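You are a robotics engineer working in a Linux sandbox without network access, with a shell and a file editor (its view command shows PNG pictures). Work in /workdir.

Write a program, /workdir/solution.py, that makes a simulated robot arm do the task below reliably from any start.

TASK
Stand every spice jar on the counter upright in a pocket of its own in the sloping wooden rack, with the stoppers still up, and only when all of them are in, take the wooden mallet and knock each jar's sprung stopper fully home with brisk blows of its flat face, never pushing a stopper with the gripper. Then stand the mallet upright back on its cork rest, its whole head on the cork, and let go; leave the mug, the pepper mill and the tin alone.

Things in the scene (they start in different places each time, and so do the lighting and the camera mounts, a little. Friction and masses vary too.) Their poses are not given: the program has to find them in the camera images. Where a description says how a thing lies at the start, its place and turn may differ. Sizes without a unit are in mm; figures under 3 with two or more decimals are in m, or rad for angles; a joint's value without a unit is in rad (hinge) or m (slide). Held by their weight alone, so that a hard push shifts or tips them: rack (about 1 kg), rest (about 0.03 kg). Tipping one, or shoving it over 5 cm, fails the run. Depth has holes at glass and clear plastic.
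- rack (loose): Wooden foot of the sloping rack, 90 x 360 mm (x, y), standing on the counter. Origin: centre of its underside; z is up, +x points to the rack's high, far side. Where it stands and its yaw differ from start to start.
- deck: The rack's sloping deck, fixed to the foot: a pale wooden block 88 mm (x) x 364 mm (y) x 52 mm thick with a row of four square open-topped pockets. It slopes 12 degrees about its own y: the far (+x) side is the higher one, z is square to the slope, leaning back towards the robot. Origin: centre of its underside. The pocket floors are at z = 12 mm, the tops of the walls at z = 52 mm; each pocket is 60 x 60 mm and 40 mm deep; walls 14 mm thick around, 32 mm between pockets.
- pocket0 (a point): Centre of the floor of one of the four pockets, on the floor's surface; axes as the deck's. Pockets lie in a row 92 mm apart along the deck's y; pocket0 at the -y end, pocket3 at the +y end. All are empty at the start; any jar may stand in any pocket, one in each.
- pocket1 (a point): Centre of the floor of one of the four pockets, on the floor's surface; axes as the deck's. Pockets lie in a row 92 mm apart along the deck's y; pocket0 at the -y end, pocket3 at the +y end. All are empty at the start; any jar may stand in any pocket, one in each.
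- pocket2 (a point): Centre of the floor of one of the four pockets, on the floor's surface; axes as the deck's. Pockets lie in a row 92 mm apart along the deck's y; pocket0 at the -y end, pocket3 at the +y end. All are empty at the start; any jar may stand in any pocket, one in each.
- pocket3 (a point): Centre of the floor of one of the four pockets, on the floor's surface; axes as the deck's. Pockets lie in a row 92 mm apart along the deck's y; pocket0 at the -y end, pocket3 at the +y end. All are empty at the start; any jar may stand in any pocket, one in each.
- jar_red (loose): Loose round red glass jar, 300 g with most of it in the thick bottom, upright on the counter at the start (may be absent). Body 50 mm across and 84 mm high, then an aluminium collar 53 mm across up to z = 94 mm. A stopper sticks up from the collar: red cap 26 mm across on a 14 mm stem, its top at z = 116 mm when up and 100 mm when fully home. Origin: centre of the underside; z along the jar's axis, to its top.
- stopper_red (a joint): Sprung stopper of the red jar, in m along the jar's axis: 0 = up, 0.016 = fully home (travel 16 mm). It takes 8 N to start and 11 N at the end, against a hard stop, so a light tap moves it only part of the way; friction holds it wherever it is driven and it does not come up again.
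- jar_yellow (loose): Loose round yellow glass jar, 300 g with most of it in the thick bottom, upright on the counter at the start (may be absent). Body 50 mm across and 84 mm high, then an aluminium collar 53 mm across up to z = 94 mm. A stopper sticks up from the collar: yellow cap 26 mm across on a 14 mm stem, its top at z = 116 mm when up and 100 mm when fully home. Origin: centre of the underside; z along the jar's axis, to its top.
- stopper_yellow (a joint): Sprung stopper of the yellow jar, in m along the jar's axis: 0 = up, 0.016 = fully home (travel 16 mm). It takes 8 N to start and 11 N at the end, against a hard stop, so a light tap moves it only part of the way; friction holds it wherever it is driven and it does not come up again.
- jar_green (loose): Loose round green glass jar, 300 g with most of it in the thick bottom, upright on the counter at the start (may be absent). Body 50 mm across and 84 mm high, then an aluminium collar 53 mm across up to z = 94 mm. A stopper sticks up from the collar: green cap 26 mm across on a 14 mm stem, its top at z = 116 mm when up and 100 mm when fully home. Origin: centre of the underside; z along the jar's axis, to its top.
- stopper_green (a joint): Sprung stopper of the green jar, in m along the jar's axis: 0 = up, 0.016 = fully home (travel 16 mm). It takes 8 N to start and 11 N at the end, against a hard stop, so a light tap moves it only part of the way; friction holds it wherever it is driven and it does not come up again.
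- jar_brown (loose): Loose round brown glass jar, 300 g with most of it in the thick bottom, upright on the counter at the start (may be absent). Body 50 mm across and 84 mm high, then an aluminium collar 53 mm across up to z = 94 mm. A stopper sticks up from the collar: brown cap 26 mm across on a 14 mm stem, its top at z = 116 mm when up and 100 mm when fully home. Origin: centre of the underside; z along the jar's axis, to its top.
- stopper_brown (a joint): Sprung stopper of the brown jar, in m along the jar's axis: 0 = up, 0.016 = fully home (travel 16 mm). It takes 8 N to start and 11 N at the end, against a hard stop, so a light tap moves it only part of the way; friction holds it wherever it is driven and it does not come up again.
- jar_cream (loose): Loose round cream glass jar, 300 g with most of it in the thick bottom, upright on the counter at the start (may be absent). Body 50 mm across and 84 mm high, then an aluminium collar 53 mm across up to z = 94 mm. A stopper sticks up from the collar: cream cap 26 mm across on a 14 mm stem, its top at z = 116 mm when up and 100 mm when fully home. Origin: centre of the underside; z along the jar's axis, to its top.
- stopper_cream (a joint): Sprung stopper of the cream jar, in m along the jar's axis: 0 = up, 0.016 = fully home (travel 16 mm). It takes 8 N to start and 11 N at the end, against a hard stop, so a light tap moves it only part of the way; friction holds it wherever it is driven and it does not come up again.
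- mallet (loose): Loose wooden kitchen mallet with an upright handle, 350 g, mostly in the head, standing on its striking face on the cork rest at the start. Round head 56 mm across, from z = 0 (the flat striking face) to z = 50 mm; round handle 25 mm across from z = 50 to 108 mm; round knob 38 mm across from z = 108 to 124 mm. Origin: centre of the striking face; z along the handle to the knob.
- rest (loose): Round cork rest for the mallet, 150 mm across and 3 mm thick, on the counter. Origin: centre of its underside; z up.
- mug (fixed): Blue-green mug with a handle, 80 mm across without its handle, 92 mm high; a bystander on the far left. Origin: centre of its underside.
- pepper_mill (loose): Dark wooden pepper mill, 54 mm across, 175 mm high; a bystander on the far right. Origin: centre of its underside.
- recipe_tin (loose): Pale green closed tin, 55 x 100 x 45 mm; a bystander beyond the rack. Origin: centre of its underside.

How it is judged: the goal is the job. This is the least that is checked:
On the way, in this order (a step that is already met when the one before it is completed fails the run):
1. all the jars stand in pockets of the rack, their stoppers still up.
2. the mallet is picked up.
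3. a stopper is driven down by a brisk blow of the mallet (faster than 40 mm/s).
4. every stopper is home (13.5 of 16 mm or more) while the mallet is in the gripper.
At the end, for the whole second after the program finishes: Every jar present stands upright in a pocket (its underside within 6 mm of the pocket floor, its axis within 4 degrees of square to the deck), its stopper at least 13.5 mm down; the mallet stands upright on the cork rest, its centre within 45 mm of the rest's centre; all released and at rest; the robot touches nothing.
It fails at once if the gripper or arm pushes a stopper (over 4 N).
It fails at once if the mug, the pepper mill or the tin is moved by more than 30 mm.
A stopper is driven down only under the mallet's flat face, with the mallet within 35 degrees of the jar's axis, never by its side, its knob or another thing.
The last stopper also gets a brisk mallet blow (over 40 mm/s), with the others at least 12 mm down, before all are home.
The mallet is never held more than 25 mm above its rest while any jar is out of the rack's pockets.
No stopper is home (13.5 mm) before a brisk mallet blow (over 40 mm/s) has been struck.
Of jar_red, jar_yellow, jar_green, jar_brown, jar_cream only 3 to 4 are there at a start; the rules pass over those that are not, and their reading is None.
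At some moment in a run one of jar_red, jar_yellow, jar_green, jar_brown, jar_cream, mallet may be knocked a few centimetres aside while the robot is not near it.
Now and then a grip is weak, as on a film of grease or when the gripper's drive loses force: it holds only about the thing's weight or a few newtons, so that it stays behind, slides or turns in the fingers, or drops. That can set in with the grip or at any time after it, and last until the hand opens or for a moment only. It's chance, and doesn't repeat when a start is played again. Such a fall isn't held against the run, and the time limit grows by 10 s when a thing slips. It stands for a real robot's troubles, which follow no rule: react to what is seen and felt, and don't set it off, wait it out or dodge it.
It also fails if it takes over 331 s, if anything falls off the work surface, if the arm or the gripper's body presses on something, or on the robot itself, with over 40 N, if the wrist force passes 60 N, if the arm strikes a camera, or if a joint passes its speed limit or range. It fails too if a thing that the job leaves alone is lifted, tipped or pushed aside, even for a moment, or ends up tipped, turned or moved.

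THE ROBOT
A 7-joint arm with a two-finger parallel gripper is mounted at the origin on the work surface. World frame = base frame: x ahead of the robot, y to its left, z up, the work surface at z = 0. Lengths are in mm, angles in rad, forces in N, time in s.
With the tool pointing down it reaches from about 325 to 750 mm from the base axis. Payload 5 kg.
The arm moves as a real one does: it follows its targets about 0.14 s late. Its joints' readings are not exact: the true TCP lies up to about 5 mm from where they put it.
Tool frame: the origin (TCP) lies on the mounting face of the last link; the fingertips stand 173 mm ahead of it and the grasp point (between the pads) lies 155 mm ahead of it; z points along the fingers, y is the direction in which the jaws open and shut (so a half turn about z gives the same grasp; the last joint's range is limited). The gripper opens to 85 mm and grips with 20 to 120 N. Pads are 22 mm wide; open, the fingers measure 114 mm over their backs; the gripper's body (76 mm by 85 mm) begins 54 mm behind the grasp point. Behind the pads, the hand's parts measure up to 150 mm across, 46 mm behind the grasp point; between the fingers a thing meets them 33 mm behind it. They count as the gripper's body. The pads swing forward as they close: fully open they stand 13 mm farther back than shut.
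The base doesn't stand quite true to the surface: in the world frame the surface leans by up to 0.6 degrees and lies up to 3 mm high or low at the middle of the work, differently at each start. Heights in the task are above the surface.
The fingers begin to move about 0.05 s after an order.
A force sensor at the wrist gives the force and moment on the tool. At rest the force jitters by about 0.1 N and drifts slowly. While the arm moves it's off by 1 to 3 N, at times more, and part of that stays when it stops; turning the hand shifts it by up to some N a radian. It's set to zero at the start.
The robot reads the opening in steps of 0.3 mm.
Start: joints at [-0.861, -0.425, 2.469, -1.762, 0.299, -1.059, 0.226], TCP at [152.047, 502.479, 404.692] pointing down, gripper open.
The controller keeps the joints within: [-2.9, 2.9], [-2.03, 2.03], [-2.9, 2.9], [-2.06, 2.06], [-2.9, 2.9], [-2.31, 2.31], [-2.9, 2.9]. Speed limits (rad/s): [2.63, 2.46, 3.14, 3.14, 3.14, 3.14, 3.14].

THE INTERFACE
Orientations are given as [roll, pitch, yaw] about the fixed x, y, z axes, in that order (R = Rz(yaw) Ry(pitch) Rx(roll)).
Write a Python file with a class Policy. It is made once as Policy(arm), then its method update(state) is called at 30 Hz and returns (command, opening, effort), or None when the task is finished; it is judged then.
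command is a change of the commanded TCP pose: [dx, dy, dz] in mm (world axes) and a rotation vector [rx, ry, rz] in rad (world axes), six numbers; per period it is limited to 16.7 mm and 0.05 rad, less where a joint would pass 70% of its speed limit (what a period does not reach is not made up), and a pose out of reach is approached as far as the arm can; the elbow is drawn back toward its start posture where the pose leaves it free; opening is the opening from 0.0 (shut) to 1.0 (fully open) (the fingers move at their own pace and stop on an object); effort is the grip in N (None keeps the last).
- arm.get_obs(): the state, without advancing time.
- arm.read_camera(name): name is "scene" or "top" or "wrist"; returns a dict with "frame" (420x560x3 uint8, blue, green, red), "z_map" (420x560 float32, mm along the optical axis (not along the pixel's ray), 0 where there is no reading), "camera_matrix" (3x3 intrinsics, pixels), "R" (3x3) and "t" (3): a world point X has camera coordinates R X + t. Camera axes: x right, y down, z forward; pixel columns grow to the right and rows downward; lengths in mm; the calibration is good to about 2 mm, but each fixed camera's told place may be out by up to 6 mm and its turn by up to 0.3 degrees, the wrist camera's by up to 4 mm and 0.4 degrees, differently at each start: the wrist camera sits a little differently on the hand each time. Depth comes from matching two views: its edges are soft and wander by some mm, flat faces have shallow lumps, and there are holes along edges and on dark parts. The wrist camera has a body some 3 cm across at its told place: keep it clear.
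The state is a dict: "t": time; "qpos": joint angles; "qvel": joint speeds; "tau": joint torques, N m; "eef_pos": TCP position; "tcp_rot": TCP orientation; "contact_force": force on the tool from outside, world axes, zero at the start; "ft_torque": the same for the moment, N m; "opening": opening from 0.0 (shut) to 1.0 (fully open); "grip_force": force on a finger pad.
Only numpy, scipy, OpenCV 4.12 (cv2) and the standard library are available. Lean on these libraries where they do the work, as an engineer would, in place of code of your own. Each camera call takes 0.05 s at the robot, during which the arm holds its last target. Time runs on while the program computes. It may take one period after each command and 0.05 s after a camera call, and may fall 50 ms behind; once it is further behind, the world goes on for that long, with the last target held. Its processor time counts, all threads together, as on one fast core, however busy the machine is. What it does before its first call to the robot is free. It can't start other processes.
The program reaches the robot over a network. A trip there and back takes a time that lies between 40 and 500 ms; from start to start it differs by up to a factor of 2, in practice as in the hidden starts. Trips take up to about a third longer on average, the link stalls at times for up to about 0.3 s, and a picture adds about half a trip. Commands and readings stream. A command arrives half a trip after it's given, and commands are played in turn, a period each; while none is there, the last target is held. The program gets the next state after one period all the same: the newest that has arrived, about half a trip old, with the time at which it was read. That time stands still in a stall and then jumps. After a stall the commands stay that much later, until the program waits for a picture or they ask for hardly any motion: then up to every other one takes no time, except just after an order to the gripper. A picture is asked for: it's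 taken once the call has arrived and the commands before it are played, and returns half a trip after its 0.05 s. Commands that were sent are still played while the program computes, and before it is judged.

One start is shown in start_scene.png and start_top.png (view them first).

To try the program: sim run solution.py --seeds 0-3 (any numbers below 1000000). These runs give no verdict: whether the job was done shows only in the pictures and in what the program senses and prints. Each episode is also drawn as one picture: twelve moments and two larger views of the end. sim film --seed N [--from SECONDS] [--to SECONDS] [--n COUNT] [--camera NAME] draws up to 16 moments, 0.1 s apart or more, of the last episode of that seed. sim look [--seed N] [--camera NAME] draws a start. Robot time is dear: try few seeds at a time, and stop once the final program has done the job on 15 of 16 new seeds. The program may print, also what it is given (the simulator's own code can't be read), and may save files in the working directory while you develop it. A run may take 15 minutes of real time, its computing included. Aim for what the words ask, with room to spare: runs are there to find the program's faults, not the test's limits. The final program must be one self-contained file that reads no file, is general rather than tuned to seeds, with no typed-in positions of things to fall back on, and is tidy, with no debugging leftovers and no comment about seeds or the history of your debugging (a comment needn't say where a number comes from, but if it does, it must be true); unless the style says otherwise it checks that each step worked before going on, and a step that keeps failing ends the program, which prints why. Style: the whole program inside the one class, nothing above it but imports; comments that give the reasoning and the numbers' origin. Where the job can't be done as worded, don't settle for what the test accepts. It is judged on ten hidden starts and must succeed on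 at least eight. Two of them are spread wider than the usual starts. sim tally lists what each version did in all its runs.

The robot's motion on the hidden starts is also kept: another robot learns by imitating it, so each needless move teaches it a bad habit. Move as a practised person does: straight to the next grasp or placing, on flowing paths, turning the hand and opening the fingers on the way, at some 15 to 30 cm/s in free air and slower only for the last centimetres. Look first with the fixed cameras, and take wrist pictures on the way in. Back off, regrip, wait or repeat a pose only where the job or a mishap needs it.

View /workdir/start_scene.png

View /workdir/start_top.png

```bash
cd /workdir; ls -la; sim --help; sim run --help; sim look --help; sim film --help; nproc; python3 -c "import numpy,scipy,cv2;print(numpy.__version__,scipy.__version__,cv2.__version__)"; python3 -c "import matplotlib"
```

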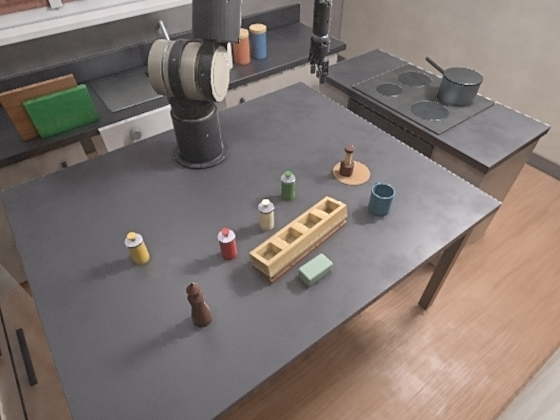

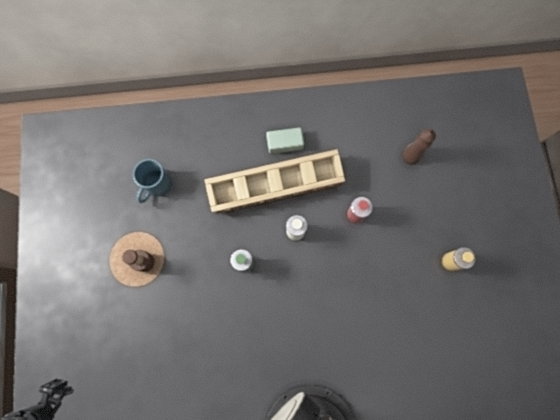

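```text
total 596
drwxr-xr-x  3 agent agent   4096 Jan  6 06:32 .
drwxr-xr-x 23 root  root    4096 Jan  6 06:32 ..
drwxr-xr-x  2 agent agent   4096 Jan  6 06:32 pics
-rw-r--r--  1 agent agent 308900 Jan  1  1970 start_scene.png
-rw-r--r--  1 agent agent 283827 Jan  1  1970 start_top.png
usage: sim [-h] {run,look,film,tally} ...

positional arguments:
  {run,look,film,tally}

options:
  -h, --help            show this help message and exit
usage: sim run [-h] [--seeds SEEDS] [--film] program

positional arguments:
  program

options:
  -h, --help     show this help message and exit
  --seeds SEEDS
  --film
usage: sim look [-h] [--seed SEED] [--camera CAMERA]

options:
  -h, --help       show this help message and exit
  --seed SEED
  --camera CAMERA
usage: sim film [-h] [--seed SEED] [--from START] [--to STOP] [--n N]
                [--camera CAMERA]

options:
  -h, --help       show this help message and exit
  --seed SEED
  --from START
  --to STOP
  --n N
  --camera CAMERA
4
2.3.5 1.16.1 4.12.0
Traceback (most recent call last):
  File "<string>", line 1, in <module>
    import matplotlib
ModuleNotFoundError: No module named 'matplotlib'
```

```bash
cd /workdir; mkdir -p dev data; cat > dev/cap.py <<'E'
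import numpy as np, pickle, time, os
class Policy:
    def __init__(s, arm):
        s.arm=arm
        o=arm.get_obs(); print(o)
        d={'obs':o}
        for c in ('top','scene','wrist'):
            d[c]=arm.read_camera(c); print(c, arm.get_obs()['t'])
        n=len(os.listdir('/workdir/data'))
        pickle.dump(d,open('/workdir/data/s%d_%d.pkl'%(n,os.getpid()),'wb'))
    def update(s,st):
        return None
E
sim run dev/cap.py --seeds 0-3; ls data pics
```

```text
seed 0: ran (1.85 s, 0.11 s of it while the program computed)
  peaks (forces smoothed over 0.04 s; joint_speed as a share of its limit): {'wrist_N': 0.04, 'joint_speed': 0.0}
  printed:
    {'t': 0.0, 'qpos': array([-0.86141079, -0.42489021,  2.46958375, -1.76233902,  0.29894761,
           -1.05874144,  0.22583465]), 'qvel': array([-0.00056148, -0.00031053, -0.00024314,  0.00011554,  0.00025911,
            0.00137658,  0.00044166]), 'tau': array([-1.58310818e-01,  6.05443988e+01, -1.13778408e+01,  2.70042350e+01,
           -1.83759371e+00, -2.95154149e-02,  1.77898107e-02]), 'eef_pos': array([151.97803546, 502.46690824, 404.65643175]), 'tcp_rot': array([-3.14155463e+00,  2.08534742e-04,  1.27703977e+00]), 'contact_force': array([0., 0., 0.]), 'ft_torque': array([-0.00437681, -0.00283109, -0.00658342]), 'grip_force': 0.0, 'opening': 1.000983606557377}
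    top 0.225
    scene 0.375
    wrist 0.5167
seed 1: ran (1.74 s, 0.11 s of it while the program computed)
  peaks (forces smoothed over 0.04 s; joint_speed as a share of its limit): {'wrist_N': 0.04, 'joint_speed': 0.0}
  printed:
    {'t': 0.0, 'qpos': array([-0.8613836 , -0.42531749,  2.46955483, -1.76271992,  0.29895483,
           -1.05868283,  0.22579078]), 'qvel': array([-6.22125737e-04,  5.48948181e-05,  8.62172631e-04,  2.58220806e-04,
            3.33515954e-04,  8.73122642e-04,  3.35224669e-04]), 'tau': array([-7.76963495e-01,  5.51885477e+01, -1.15462892e+01,  2.34057261e+01,
           -1.46510005e+00, -9.09201430e-04,  1.74194214e-02]), 'eef_pos': array([152.00274024, 502.35087794, 404.43528901]), 'tcp_rot': array([3.14114808e+00, 7.14903855e-04, 1.27698292e+00]), 'contact_force': array([0., 0., 0.]), 'ft_torque': array([ 0.00649659, -0.01486389,  0.00439763]), 'grip_force': 0.0, 'opening': 1.000983606557377}
    top 0.2
    scene 0.3167
    wrist 0.425
seed 2: ran (1.87 s, 0.11 s of it while the program computed)
  peaks (forces smoothed over 0.04 s; joint_speed as a share of its limit): {'wrist_N': 0.05, 'joint_speed': 0.0}
  printed:
    {'t': 0.0, 'qpos': array([-0.86135994, -0.42531598,  2.4695639 , -1.76269913,  0.29892931,
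           -1.05866406,  0.22580566]), 'qvel': array([ 0.00038934,  0.00026968,  0.00048325, -0.00044056,  0.00020355,
            0.00013774,  0.00025011]), 'tau': array([-3.12494147e-02,  5.50896393e+01, -1.43292681e+01,  2.33293625e+01,
           -1.44059281e+00, -3.56685122e-02, -3.09688506e-03]), 'eef_pos': array([151.99003867, 502.36720758, 404.44169028]), 'tcp_rot': array([3.14114127e+00, 6.75273277e-04, 1.27701783e+00]), 'contact_force': array([0., 0., 0.]), 'ft_torque': array([ 0.00163614,  0.00853587, -0.00464895]), 'grip_force': 0.0, 'opening': 1.000983606557377}
    top 0.225
    scene 0.3833
    wrist 0.5333
seed 3: ran (1.82 s, 0.08 s of it while the program computed)
  peaks (forces smoothed over 0.04 s; joint_speed as a share of its limit): {'wrist_N': 0.03, 'joint_speed': 0.0}
  printed:
    {'t': 0.0, 'qpos': array([-0.86138787, -0.4253146 ,  2.46954083, -1.76270426,  0.29898309,
           -1.05869394,  0.22581264]), 'qvel': array([ 1.12493966e-04,  3.78652583e-04, -2.21992207e-04, -2.45060321e-04,
            1.04589729e-06, -7.15268923e-04, -4.89926757e-05]), 'tau': array([ 7.40659056e-01,  5.43799460e+01, -1.10924288e+01,  2.34477560e+01,
           -1.41781722e+00, -1.23644589e-02,  2.14864342e-02]), 'eef_pos': array([152.00352474, 502.35215925, 404.44059681]), 'tcp_rot': array([3.14117446e+00, 7.10742164e-04, 1.27693421e+00]), 'contact_force': array([0., 0., 0.]), 'ft_torque': array([-0.00432376, -0.00601081, -0.00919157]), 'grip_force': 0.0, 'opening': 1.000983606557377}
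    top 0.2
    scene 0.3417
    wrist 0.4917
4 run
data:
s0_881.pkl
s1_878.pkl
s2_883.pkl
s3_879.pkl

pics:
```

```bash
cd /workdir; cat > dev/show.py <<'E'
import pickle,glob,numpy as np,cv2
np.set_printoptions(precision=3,suppress=True)
rows=[]
for f in sorted(glob.glob('data/s*.pkl')):
    d=pickle.load(open(f,'rb'));r=[];r2=[]
    for c in('top','scene','wrist'):
        k=d[c]
        if len(rows)<4: print(c,k.keys(),k['camera_matrix'].ravel(),'\n',k['R'],-k['R'].T@k['t'])
        z=k['z_map'];v,u=np.mgrid[:420,:560];K=k['camera_matrix']
        P=np.stack([(u-K[0,2])/K[0,0]*z,(v-K[1,2])/K[1,1]*z,z],-1)
        W=(P-k['t'])@k['R']
        h=cv2.applyColorMap(np.clip((W[...,2]+20)*255/150,0,255).astype('u1'),cv2.COLORMAP_TURBO);h[z==0]=0
        r.append(k['frame']);r2.append(h)
    rows+= [np.hstack(r),np.hstack(r2)]
cv2.imwrite('pics/a.png',np.vstack(rows[:4]));cv2.imwrite('pics/b.png',np.vstack(rows[4:8]))
E
python3 dev/show.py
```

View /workdir/pics/a.png

View /workdir/pics/b.png

```text
top dict_keys(['frame', 'z_map', 'camera_matrix', 'R', 't']) [442.373   0.    280.182   0.    442.373 209.628   0.      0.      1.   ] 
 [[-0.024 -1.    -0.008]
 [-0.975  0.026 -0.222]
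 [ 0.222  0.002 -0.975]] [ 309.405   13.303 1199.297]
scene dict_keys(['frame', 'z_map', 'camera_matrix', 'R', 't']) [375.355   0.    280.744   0.    375.355 214.059   0.      0.      1.   ] 
 [[ 0.612  0.791  0.007]
 [ 0.573 -0.437 -0.693]
 [-0.545  0.428 -0.721]] [1260.6   -526.213 1020.571]
wrist dict_keys(['frame', 'z_map', 'camera_matrix', 'R', 't']) [333.688   0.    275.309   0.    333.688 206.516   0.      0.      1.   ] 
 [[ 0.957 -0.29  -0.001]
 [-0.278 -0.919  0.28 ]
 [-0.082 -0.268 -0.96 ]] [154.489 575.694 374.675]
top dict_keys(['frame', 'z_map', 'camera_matrix', 'R', 't']) [442.373   0.    280.182   0.    442.373 209.628   0.      0.      1.   ] 
 [[-0.1   -0.995 -0.004]
 [-0.969  0.098 -0.227]
 [ 0.226 -0.018 -0.974]] [ 299.916   38.209 1224.288]
scene dict_keys(['frame', 'z_map', 'camera_matrix', 'R', 't']) [375.355   0.    280.744   0.    375.355 214.059   0.      0.      1.   ] 
 [[ 0.611  0.792 -0.011]
 [ 0.566 -0.446 -0.693]
 [-0.554  0.417 -0.721]] [1277.359 -519.949 1002.828]
wrist dict_keys(['frame', 'z_map', 'camera_matrix', 'R', 't']) [333.688   0.    275.309   0.    333.688 206.516   0.      0.      1.   ] 
 [[ 0.957 -0.29  -0.   ]
 [-0.278 -0.919  0.28 ]
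 [-0.081 -0.268 -0.96 ]] [154.545 575.532 374.394]
```

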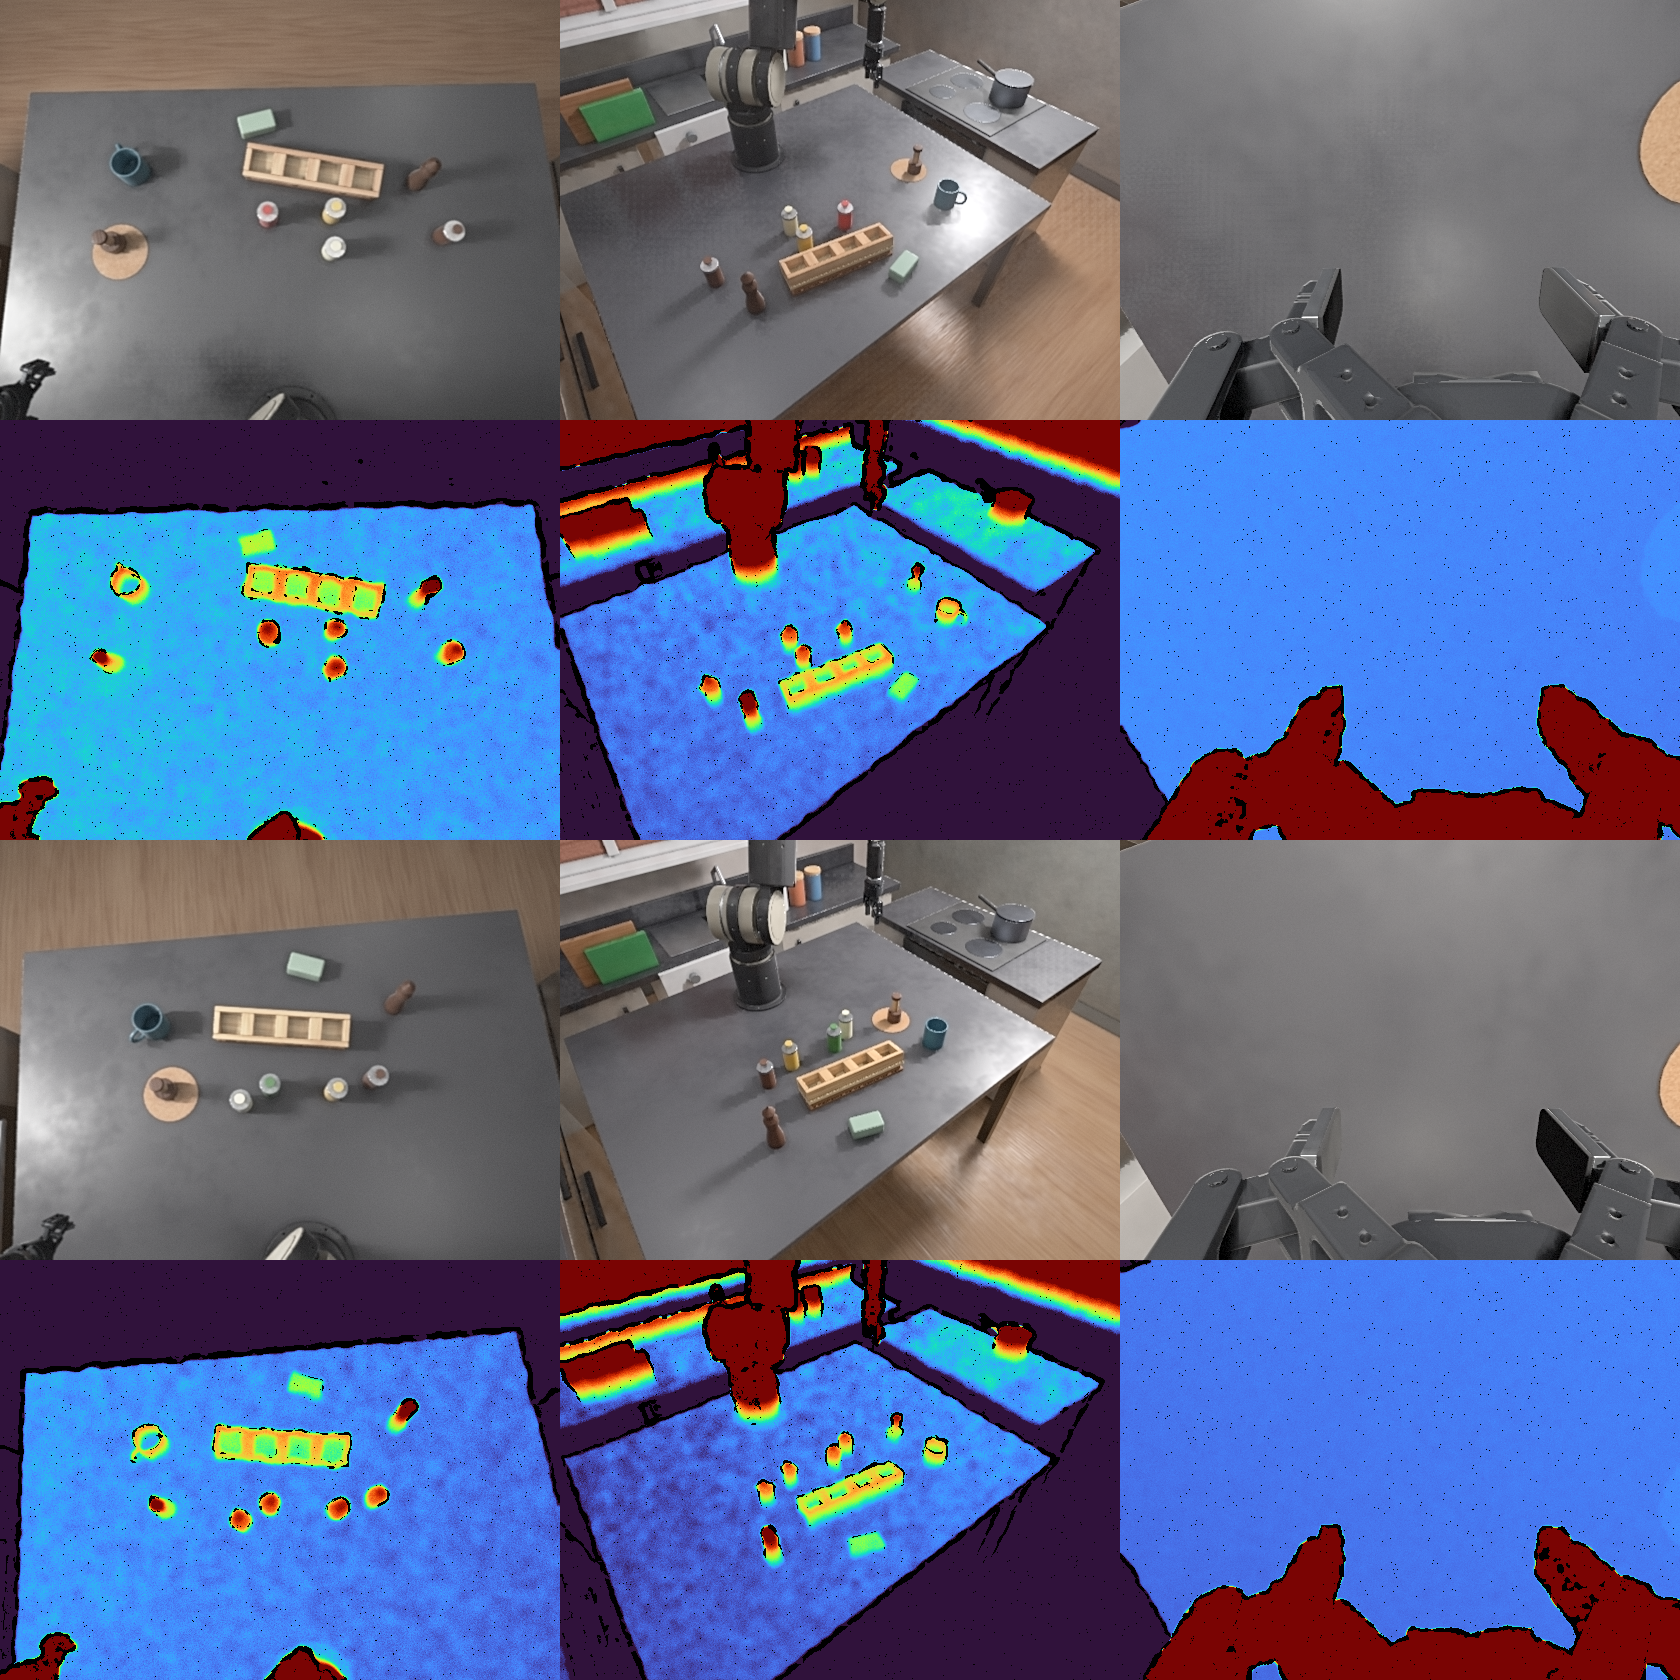

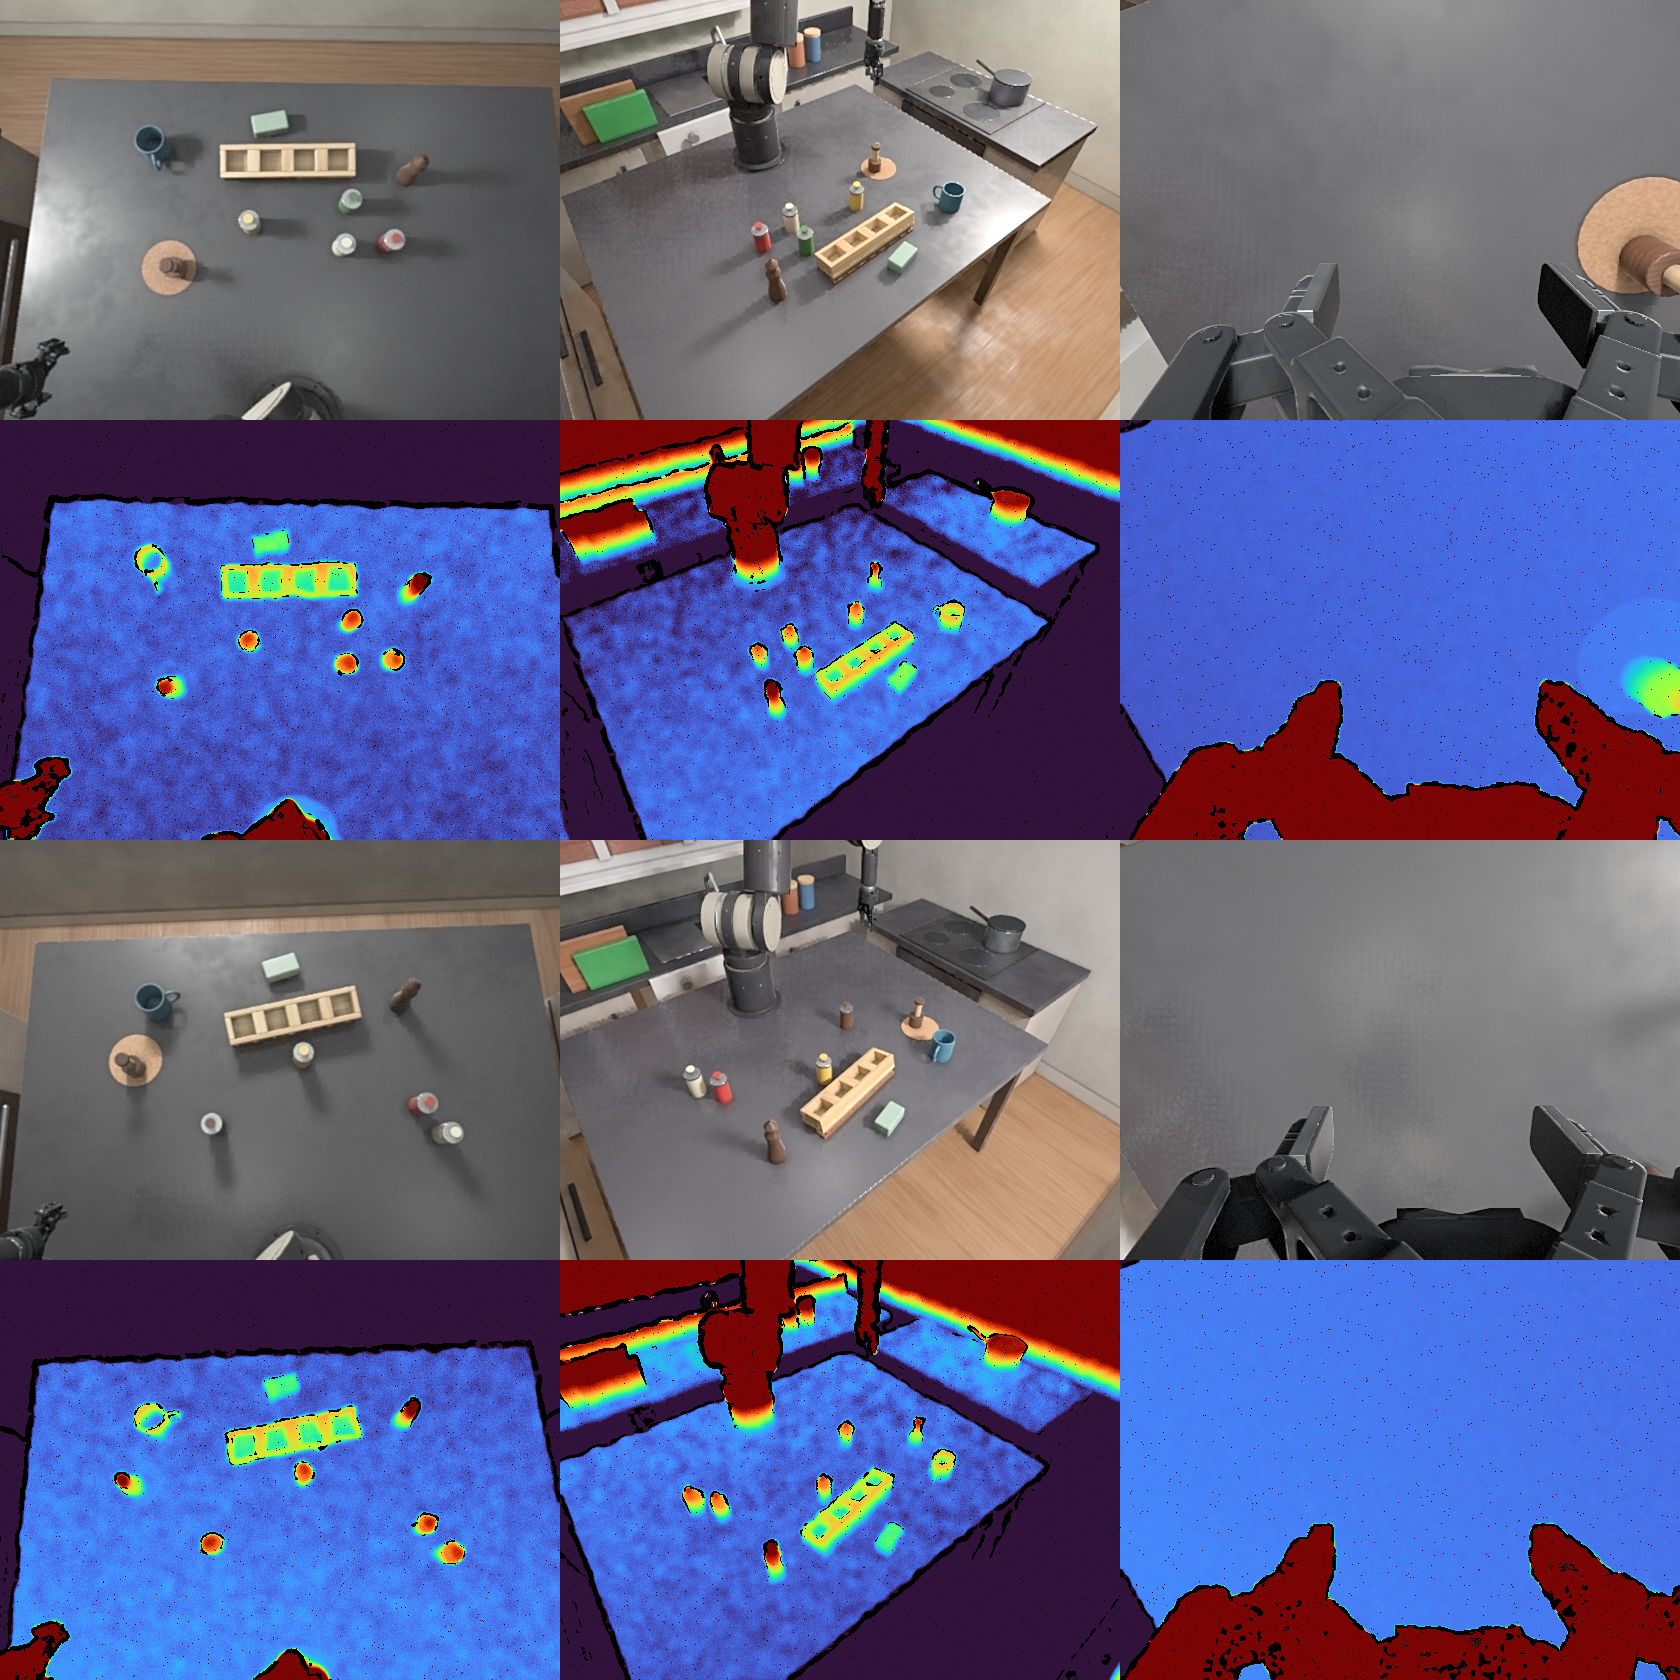

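```bash
cd /workdir; cat > dev/show2.py <<'E'
import pickle,glob,numpy as np,cv2
from scipy import ndimage as ni
np.set_printoptions(precision=1,suppress=True)
rows=[]
for f in sorted(glob.glob('data/s*.pkl')):
    d=pickle.load(open(f,'rb'))
    for c in('top','scene'):
        k=d[c]
        z=k['z_map'];v,u=np.mgrid[:420,:560];K=k['camera_matrix']
        P=np.stack([(u-K[0,2])/K[0,0]*z,(v-K[1,2])/K[1,1]*z,z],-1)
        W=(P-k['t'])@k['R']
        ws=(z>0)&(W[...,0]>150)&(W[...,0]<900)&(abs(W[...,1])<650)
        m=ws&(abs(W[...,2])<25)
        for i in range(3):
            A=np.c_[W[m][:,:2],np.ones(m.sum())];p=np.linalg.lstsq(A,W[m][:,2],rcond=None)[0]
            H=W[...,2]-W[...,:2]@p[:2]-p[2];m=ws&(abs(H)<7)
        print(f,c,p*[1000,1000,1],H[m].std(), W[m].min(0),W[m].max(0))
        L,n=ni.label(ws&(H>25)&(H<220))
        for i in range(1,n+1):
            q=L==i
            if q.sum()<40: continue
            h=H[q];t=h>h.max()-25
            print('   ',q.sum(),W[q][t].mean(0)[:2],round(h.max()))
        if c=='top':
            rows.append(cv2.resize(k['frame'][100:310,80:490],None,fx=2.2,fy=2.2,interpolation=cv2.INTER_CUBIC))
cv2.imwrite('pics/a.png',np.vstack([np.hstack(rows[:2]),np.hstack(rows[2:])]))
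E
python3 dev/show2.py
```

View /workdir/pics/a.png

```text
data/s0_881.pkl top [-0.6  7.1 13.6] 2.8268909435329608 [ 150. -650.    2.] [900.  650.   24.9]
    660 [819.2  73.6] 53
    741 [704.2 421.8] 88
    4663 [674.8 -78. ] 87
    459 [ 647.7 -358.3] 166
    348 [ 559.2 -124.3] 118
    404 [555.5  46.9] 118
    501 [ 490.4 -412.2] 118
    486 [494.4 455.2] 132
    430 [ 458.4 -118.5] 117
data/s0_881.pkl scene [-4.7  9.2  8.7] 2.8859156277978455 [ 150.  -650.    -7.3] [900.  649.9  20. ]
    201 [486.  463.1] 123
    473 [688.7 428.3] 87
    280 [552.   44.5] 116
    4153 [ 502.3 -121.6] 119
    483 [823.4  72. ] 50
    413 [ 492.9 -421.1] 118
    533 [ 648.  -367.9] 170
data/s1_878.pkl top [3.7 7.3 3.3] 2.9186408030951596 [ 150.  -650.    -7.3] [900.  650.   17.9]
    594 [812.1 -79.5] 54
    497 [ 676.5 -322.6] 169
    4423 [638.6   7.7] 88
    730 [682.5 365.9] 80
    410 [ 470.  -226.4] 122
    388 [475.5  50.6] 119
    428 [496.1 333.4] 136
    375 [ 445.1 -122.8] 124
    391 [442.8 132.4] 118
data/s1_878.pkl scene [ 1.4 11.3  0.1] 2.8876067829643794 [ 150.  -650.   -12.9] [900.  650.   15.4]
    250 [494.1 340. ] 124
    547 [464.9  81.8] 112
    477 [678.5 364.4] 82
    3044 [643.1   0.1] 89
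    305 [ 450.3 -117.9] 112
    319 [ 475.9 -226.1] 112
    527 [ 680.4 -323.2] 167
    606 [814.4 -83. ] 52
data/s2_883.pkl top [ 9.7 -0.3 -8.4] 2.9138024738256885 [ 150.  -650.   -13.7] [900.  650.    7.2]
    653 [803.4  74.8] 52
    713 [731.5 403.7] 84
    4530 [692.9  19.1] 91
    501 [ 659.  -306.1] 172
    348 [ 571.  -143.3] 121
    326 [510.1 125. ] 118
    339 [ 466.8 -249.3] 113
    405 [ 455.3 -130.6] 119
    437 [384.4 325.2] 131
data/s2_883.pkl scene [12.5  1.1 -9.1] 2.8933304751645395 [ 150.  -650.   -14.3] [900.  650.    9.2]
    229 [390.2 317.5] 130
    320 [516.3 118.7] 113
    570 [727.3 398.8] 83
    3040 [705.3   9.8] 91
    287 [ 464.2 -130.1] 114
    281 [ 477.8 -257.6] 114
    348 [ 580.  -145.3] 117
    496 [812.2  71.3] 53
    442 [ 671.  -311.5] 166
data/s3_879.pkl top [-11.5   3.2   7.1] 2.9307080055128996 [ 150.  -650.   -11.5] [900.  650.   13.6]
    637 [814.1  18.9] 53
    408 [ 692.2 -313.8] 168
    768 [724.5 382.5] 81
    4381 [664.8  -8.7] 87
    362 [546.8 -31.2] 114
    459 [537.1 429.8] 134
    362 [ 400.4 -334.9] 120
    373 [374.4 211.7] 118
    512 [ 325.5 -392.1] 116
data/s3_879.pkl scene [-7.9  0.4  2.1] 2.918761215542384 [ 150.  -650.   -11.8] [900.  649.9   7.9]
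    235 [548. 420.] 127
    236 [382.  198.3] 108
    540 [727.7 367.4] 86
    3168 [684.  -36.1] 88
    279 [562.  -47.2] 112
    399 [ 341.1 -409.2] 116
    348 [ 414.6 -353.2] 115
    500 [829.7   1.4] 52
    528 [ 714.7 -328.7] 169
```

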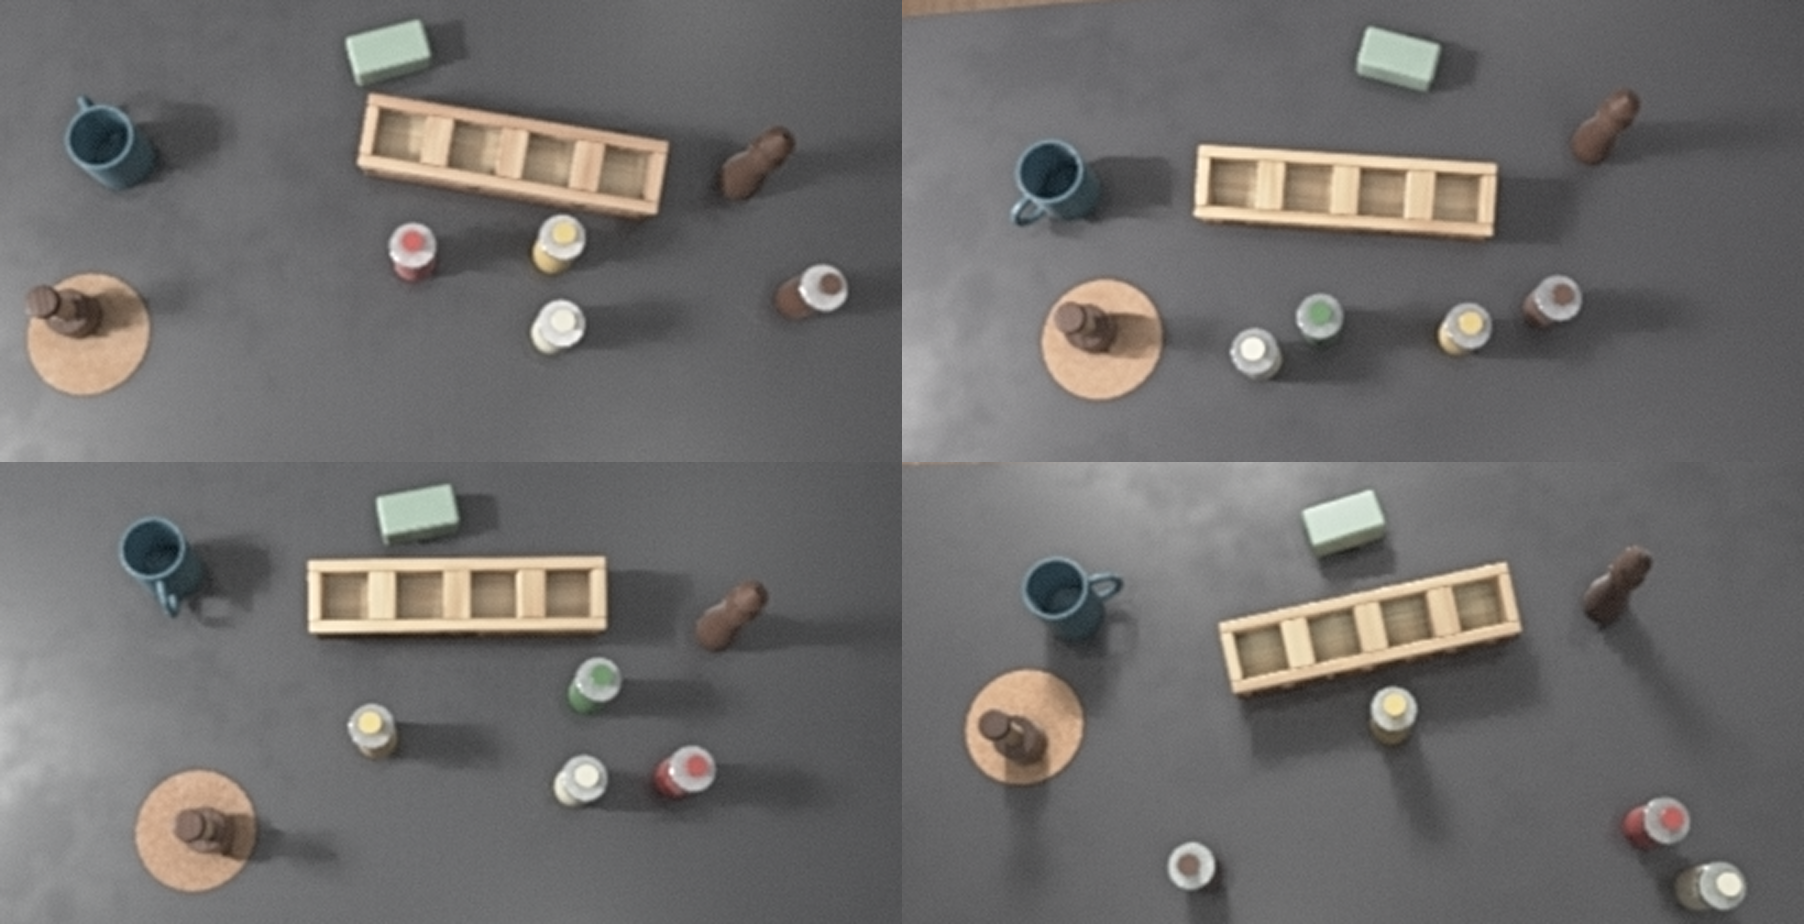

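```bash
cd /workdir; cat > dev/explore.py <<'E'
import numpy as np, pickle, cv2
from scipy import ndimage as ni
from scipy.spatial.transform import Rotation as Ro, Slerp
def down(yaw,tilt=0): return Ro.from_euler('z',yaw)*Ro.from_euler('y',-tilt)*Ro.from_euler('x',np.pi)
def cloud(k):
    z=k['z_map'];v,u=np.mgrid[:420,:560];K=k['camera_matrix']
    P=np.stack([(u-K[0,2])/K[0,0]*z,(v-K[1,2])/K[1,1]*z,z],-1)
    return (P-k['t'])@k['R']
class Policy:
    def __init__(s, arm):
        s.arm=arm; s.st=arm.get_obs(); s.p=s.st['eef_pos'].copy(); s.R=Ro.from_euler('xyz',s.st['tcp_rot'])
        s.o=1.;s.e=60;s.log=[];s.pics=[];s.g=s.run();s.tag=''
    def pic(s,n,c='wrist'):
        k=s.arm.read_camera(c);s.pics.append((n,k,s.arm.get_obs()));return k
    def update(s,st):
        s.st=st
        c=next(s.g,None)
        s.log.append((s.tag,st,s.p.copy(),s.R.as_rotvec(),s.o))
        if c is None:
            pickle.dump((s.log,s.pics),open('/workdir/data/ex.pkl','wb'));return None
        return c,s.o,s.e
    def go(s,g,R,v=200,lin=False):
        p=np.array(g)-R.apply([0,0,155]);p0=s.p.copy();R0=s.R
        T=max(np.linalg.norm(p-p0)/v*(1 if lin else 1.5),(R*R0.inv()).magnitude()*1.5,.3);n=int(T*30);sl=Slerp([0,1],Ro.concatenate([R0,R]))
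        for i in range(1,n+1):
            u=i/n
            if not lin:u=u*u*(3-2*u)
            q=p0+(p-p0)*u;r=sl(u);c=np.r_[q-s.p,(r*s.R.inv()).as_rotvec()];s.p=q;s.R=r;yield c
    def wait(s,t):
        for i in range(int(t*30)):yield np.zeros(6)
    def run(s):
        k=s.pic('top','top');W=cloud(k)
        ws=(k['z_map']>0)&(W[...,0]>150)&(W[...,0]<900)&(abs(W[...,1])<650);m=ws&(abs(W[...,2])<25)
        p=np.linalg.lstsq(np.c_[W[m][:,:2],np.ones(m.sum())],W[m][:,2],rcond=None)[0];H=W[...,2]-W[...,:2]@p[:2]-p[2]
        L,n=ni.label(ws&(H>25)&(H<220));jars=[]
        for i in range(1,n+1):
            q=L==i;h=H[q]
            if q.sum()<100:continue
            c=W[q][h>h.max()-25].mean(0)[:2]
            if q.sum()>2000:
                P=W[q][h>55][:,:2];rc=P.mean(0);e=np.linalg.svd(P-rc,full_matrices=False)[2][1];e*=np.sign(e[0]);ry=np.arctan2(e[1],e[0])
            elif 105<h.max()<126:jars.append(c)
            elif 126<h.max()<145:mal=c
        print(jars,mal,rc,ry)
        R=down(np.arctan2(mal[1],mal[0]))
        yield from s.go([*mal,210],R);s.pic('mal0');yield from s.wait(.5);s.pic('mal1')
        j=max(jars,key=lambda j:j[1]);R=down(ry)
        yield from s.go([*j,220],R);s.pic('jar0');yield from s.wait(.5);k=s.pic('jar1')
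        W=cloud(k);q=(k['z_map']>0)&(np.linalg.norm(W[...,:2]-j,axis=-1)<45)&(W[...,2]>80)&(W[...,2]<135);P=W[q];top=np.percentile(P[:,2],97)
        j=P[P[:,2]>top-6][:,:2].mean(0);print(j,top)
        yield from s.go([*j,160],R);yield from s.wait(.3);s.pic('jar2')
        yield from s.go([*j,top-22],R,100);yield from s.wait(.3);s.pic('jar3');s.o=0;s.tag='close';yield from s.wait(1);s.pic('jar4');s.tag='lift'
        yield from s.go([*j,240],R);Rt=down(ry,np.radians(12));n=-Rt.apply([0,0,1]);ey=np.array([-np.sin(ry),np.cos(ry),0])
        c=np.r_[rc,72]+46*ey;s.tag='carry'
        yield from s.go(c+n*150,Rt);s.pic('rack0');yield from s.wait(.5);s.pic('rack1')
        yield from s.go(c+n*115,Rt);yield from s.wait(.5);s.pic('rack2');s.pic('top2','top');s.pic('scene2','scene')
        yield from s.go([*j,240],R);yield from s.go([*j,top-14],R);yield from s.wait(.5);s.tag='press'
        f0=s.st['contact_force'][2];z=top-14
        while s.st['contact_force'][2]-f0<20 and z>top-32:
            z-=.25;pp=np.array([0,0,-.25]);s.p=s.p+pp;yield np.r_[pp,0,0,0]
        yield from s.wait(.5);s.tag='open';s.o=1;yield from s.wait(.7)
        yield from s.go([*j,200],R);s.tag='m'
        R=down(np.arctan2(mal[1],mal[0]));yield from s.go([*mal,200],R);yield from s.wait(.3);k=s.pic('mal2')
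        W=cloud(k);q=(k['z_map']>0)&(np.linalg.norm(W[...,:2]-mal,axis=-1)<45)&(W[...,2]>80)&(W[...,2]<145);P=W[q];top=np.percentile(P[:,2],95)
        mal=P[P[:,2]>top-5][:,:2].mean(0);print(mal,top)
        yield from s.go([*mal,top-10],R,100);yield from s.wait(.3);s.o=0;s.e=100;s.tag='mclose';yield from s.wait(1);s.pic('mal3')
        yield from s.go([*mal,top+5],R,100);yield from s.wait(.5);s.pic('mal4');yield from s.go([*mal,top-10],R,100);s.o=1;yield from s.wait(.7)
        yield from s.go([*mal,200],R);s.o=0;yield from s.wait(1);s.pic('shut')
E
sim run dev/explore.py --seeds 1; ls pics
```

```text
seed 1: stopped at 20.05 s: the force at the wrist passed 60 N (20.05 s, 0.12 s of it while the program computed)
  peaks (forces smoothed over 0.04 s; joint_speed as a share of its limit): {'wrist_N': 60.59, 'joint_speed': 0.61}
  printed:
    [array([546.81652268, -31.23202725]), array([ 400.31156708, -335.01079768]), array([374.415035  , 211.67139026]), array([ 325.45166982, -392.10197653])] [537.12199918 429.76747533] [661.02199037 -10.66407729] 0.19007040736524955
    [378.57888087 203.63102581] 117.8393377707565
seed 1 drawn, picture: /workdir/pics/film_5_1.png
1 run
a.png
b.png
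film_5_1.png
```

View /workdir/pics/film_5_1.png

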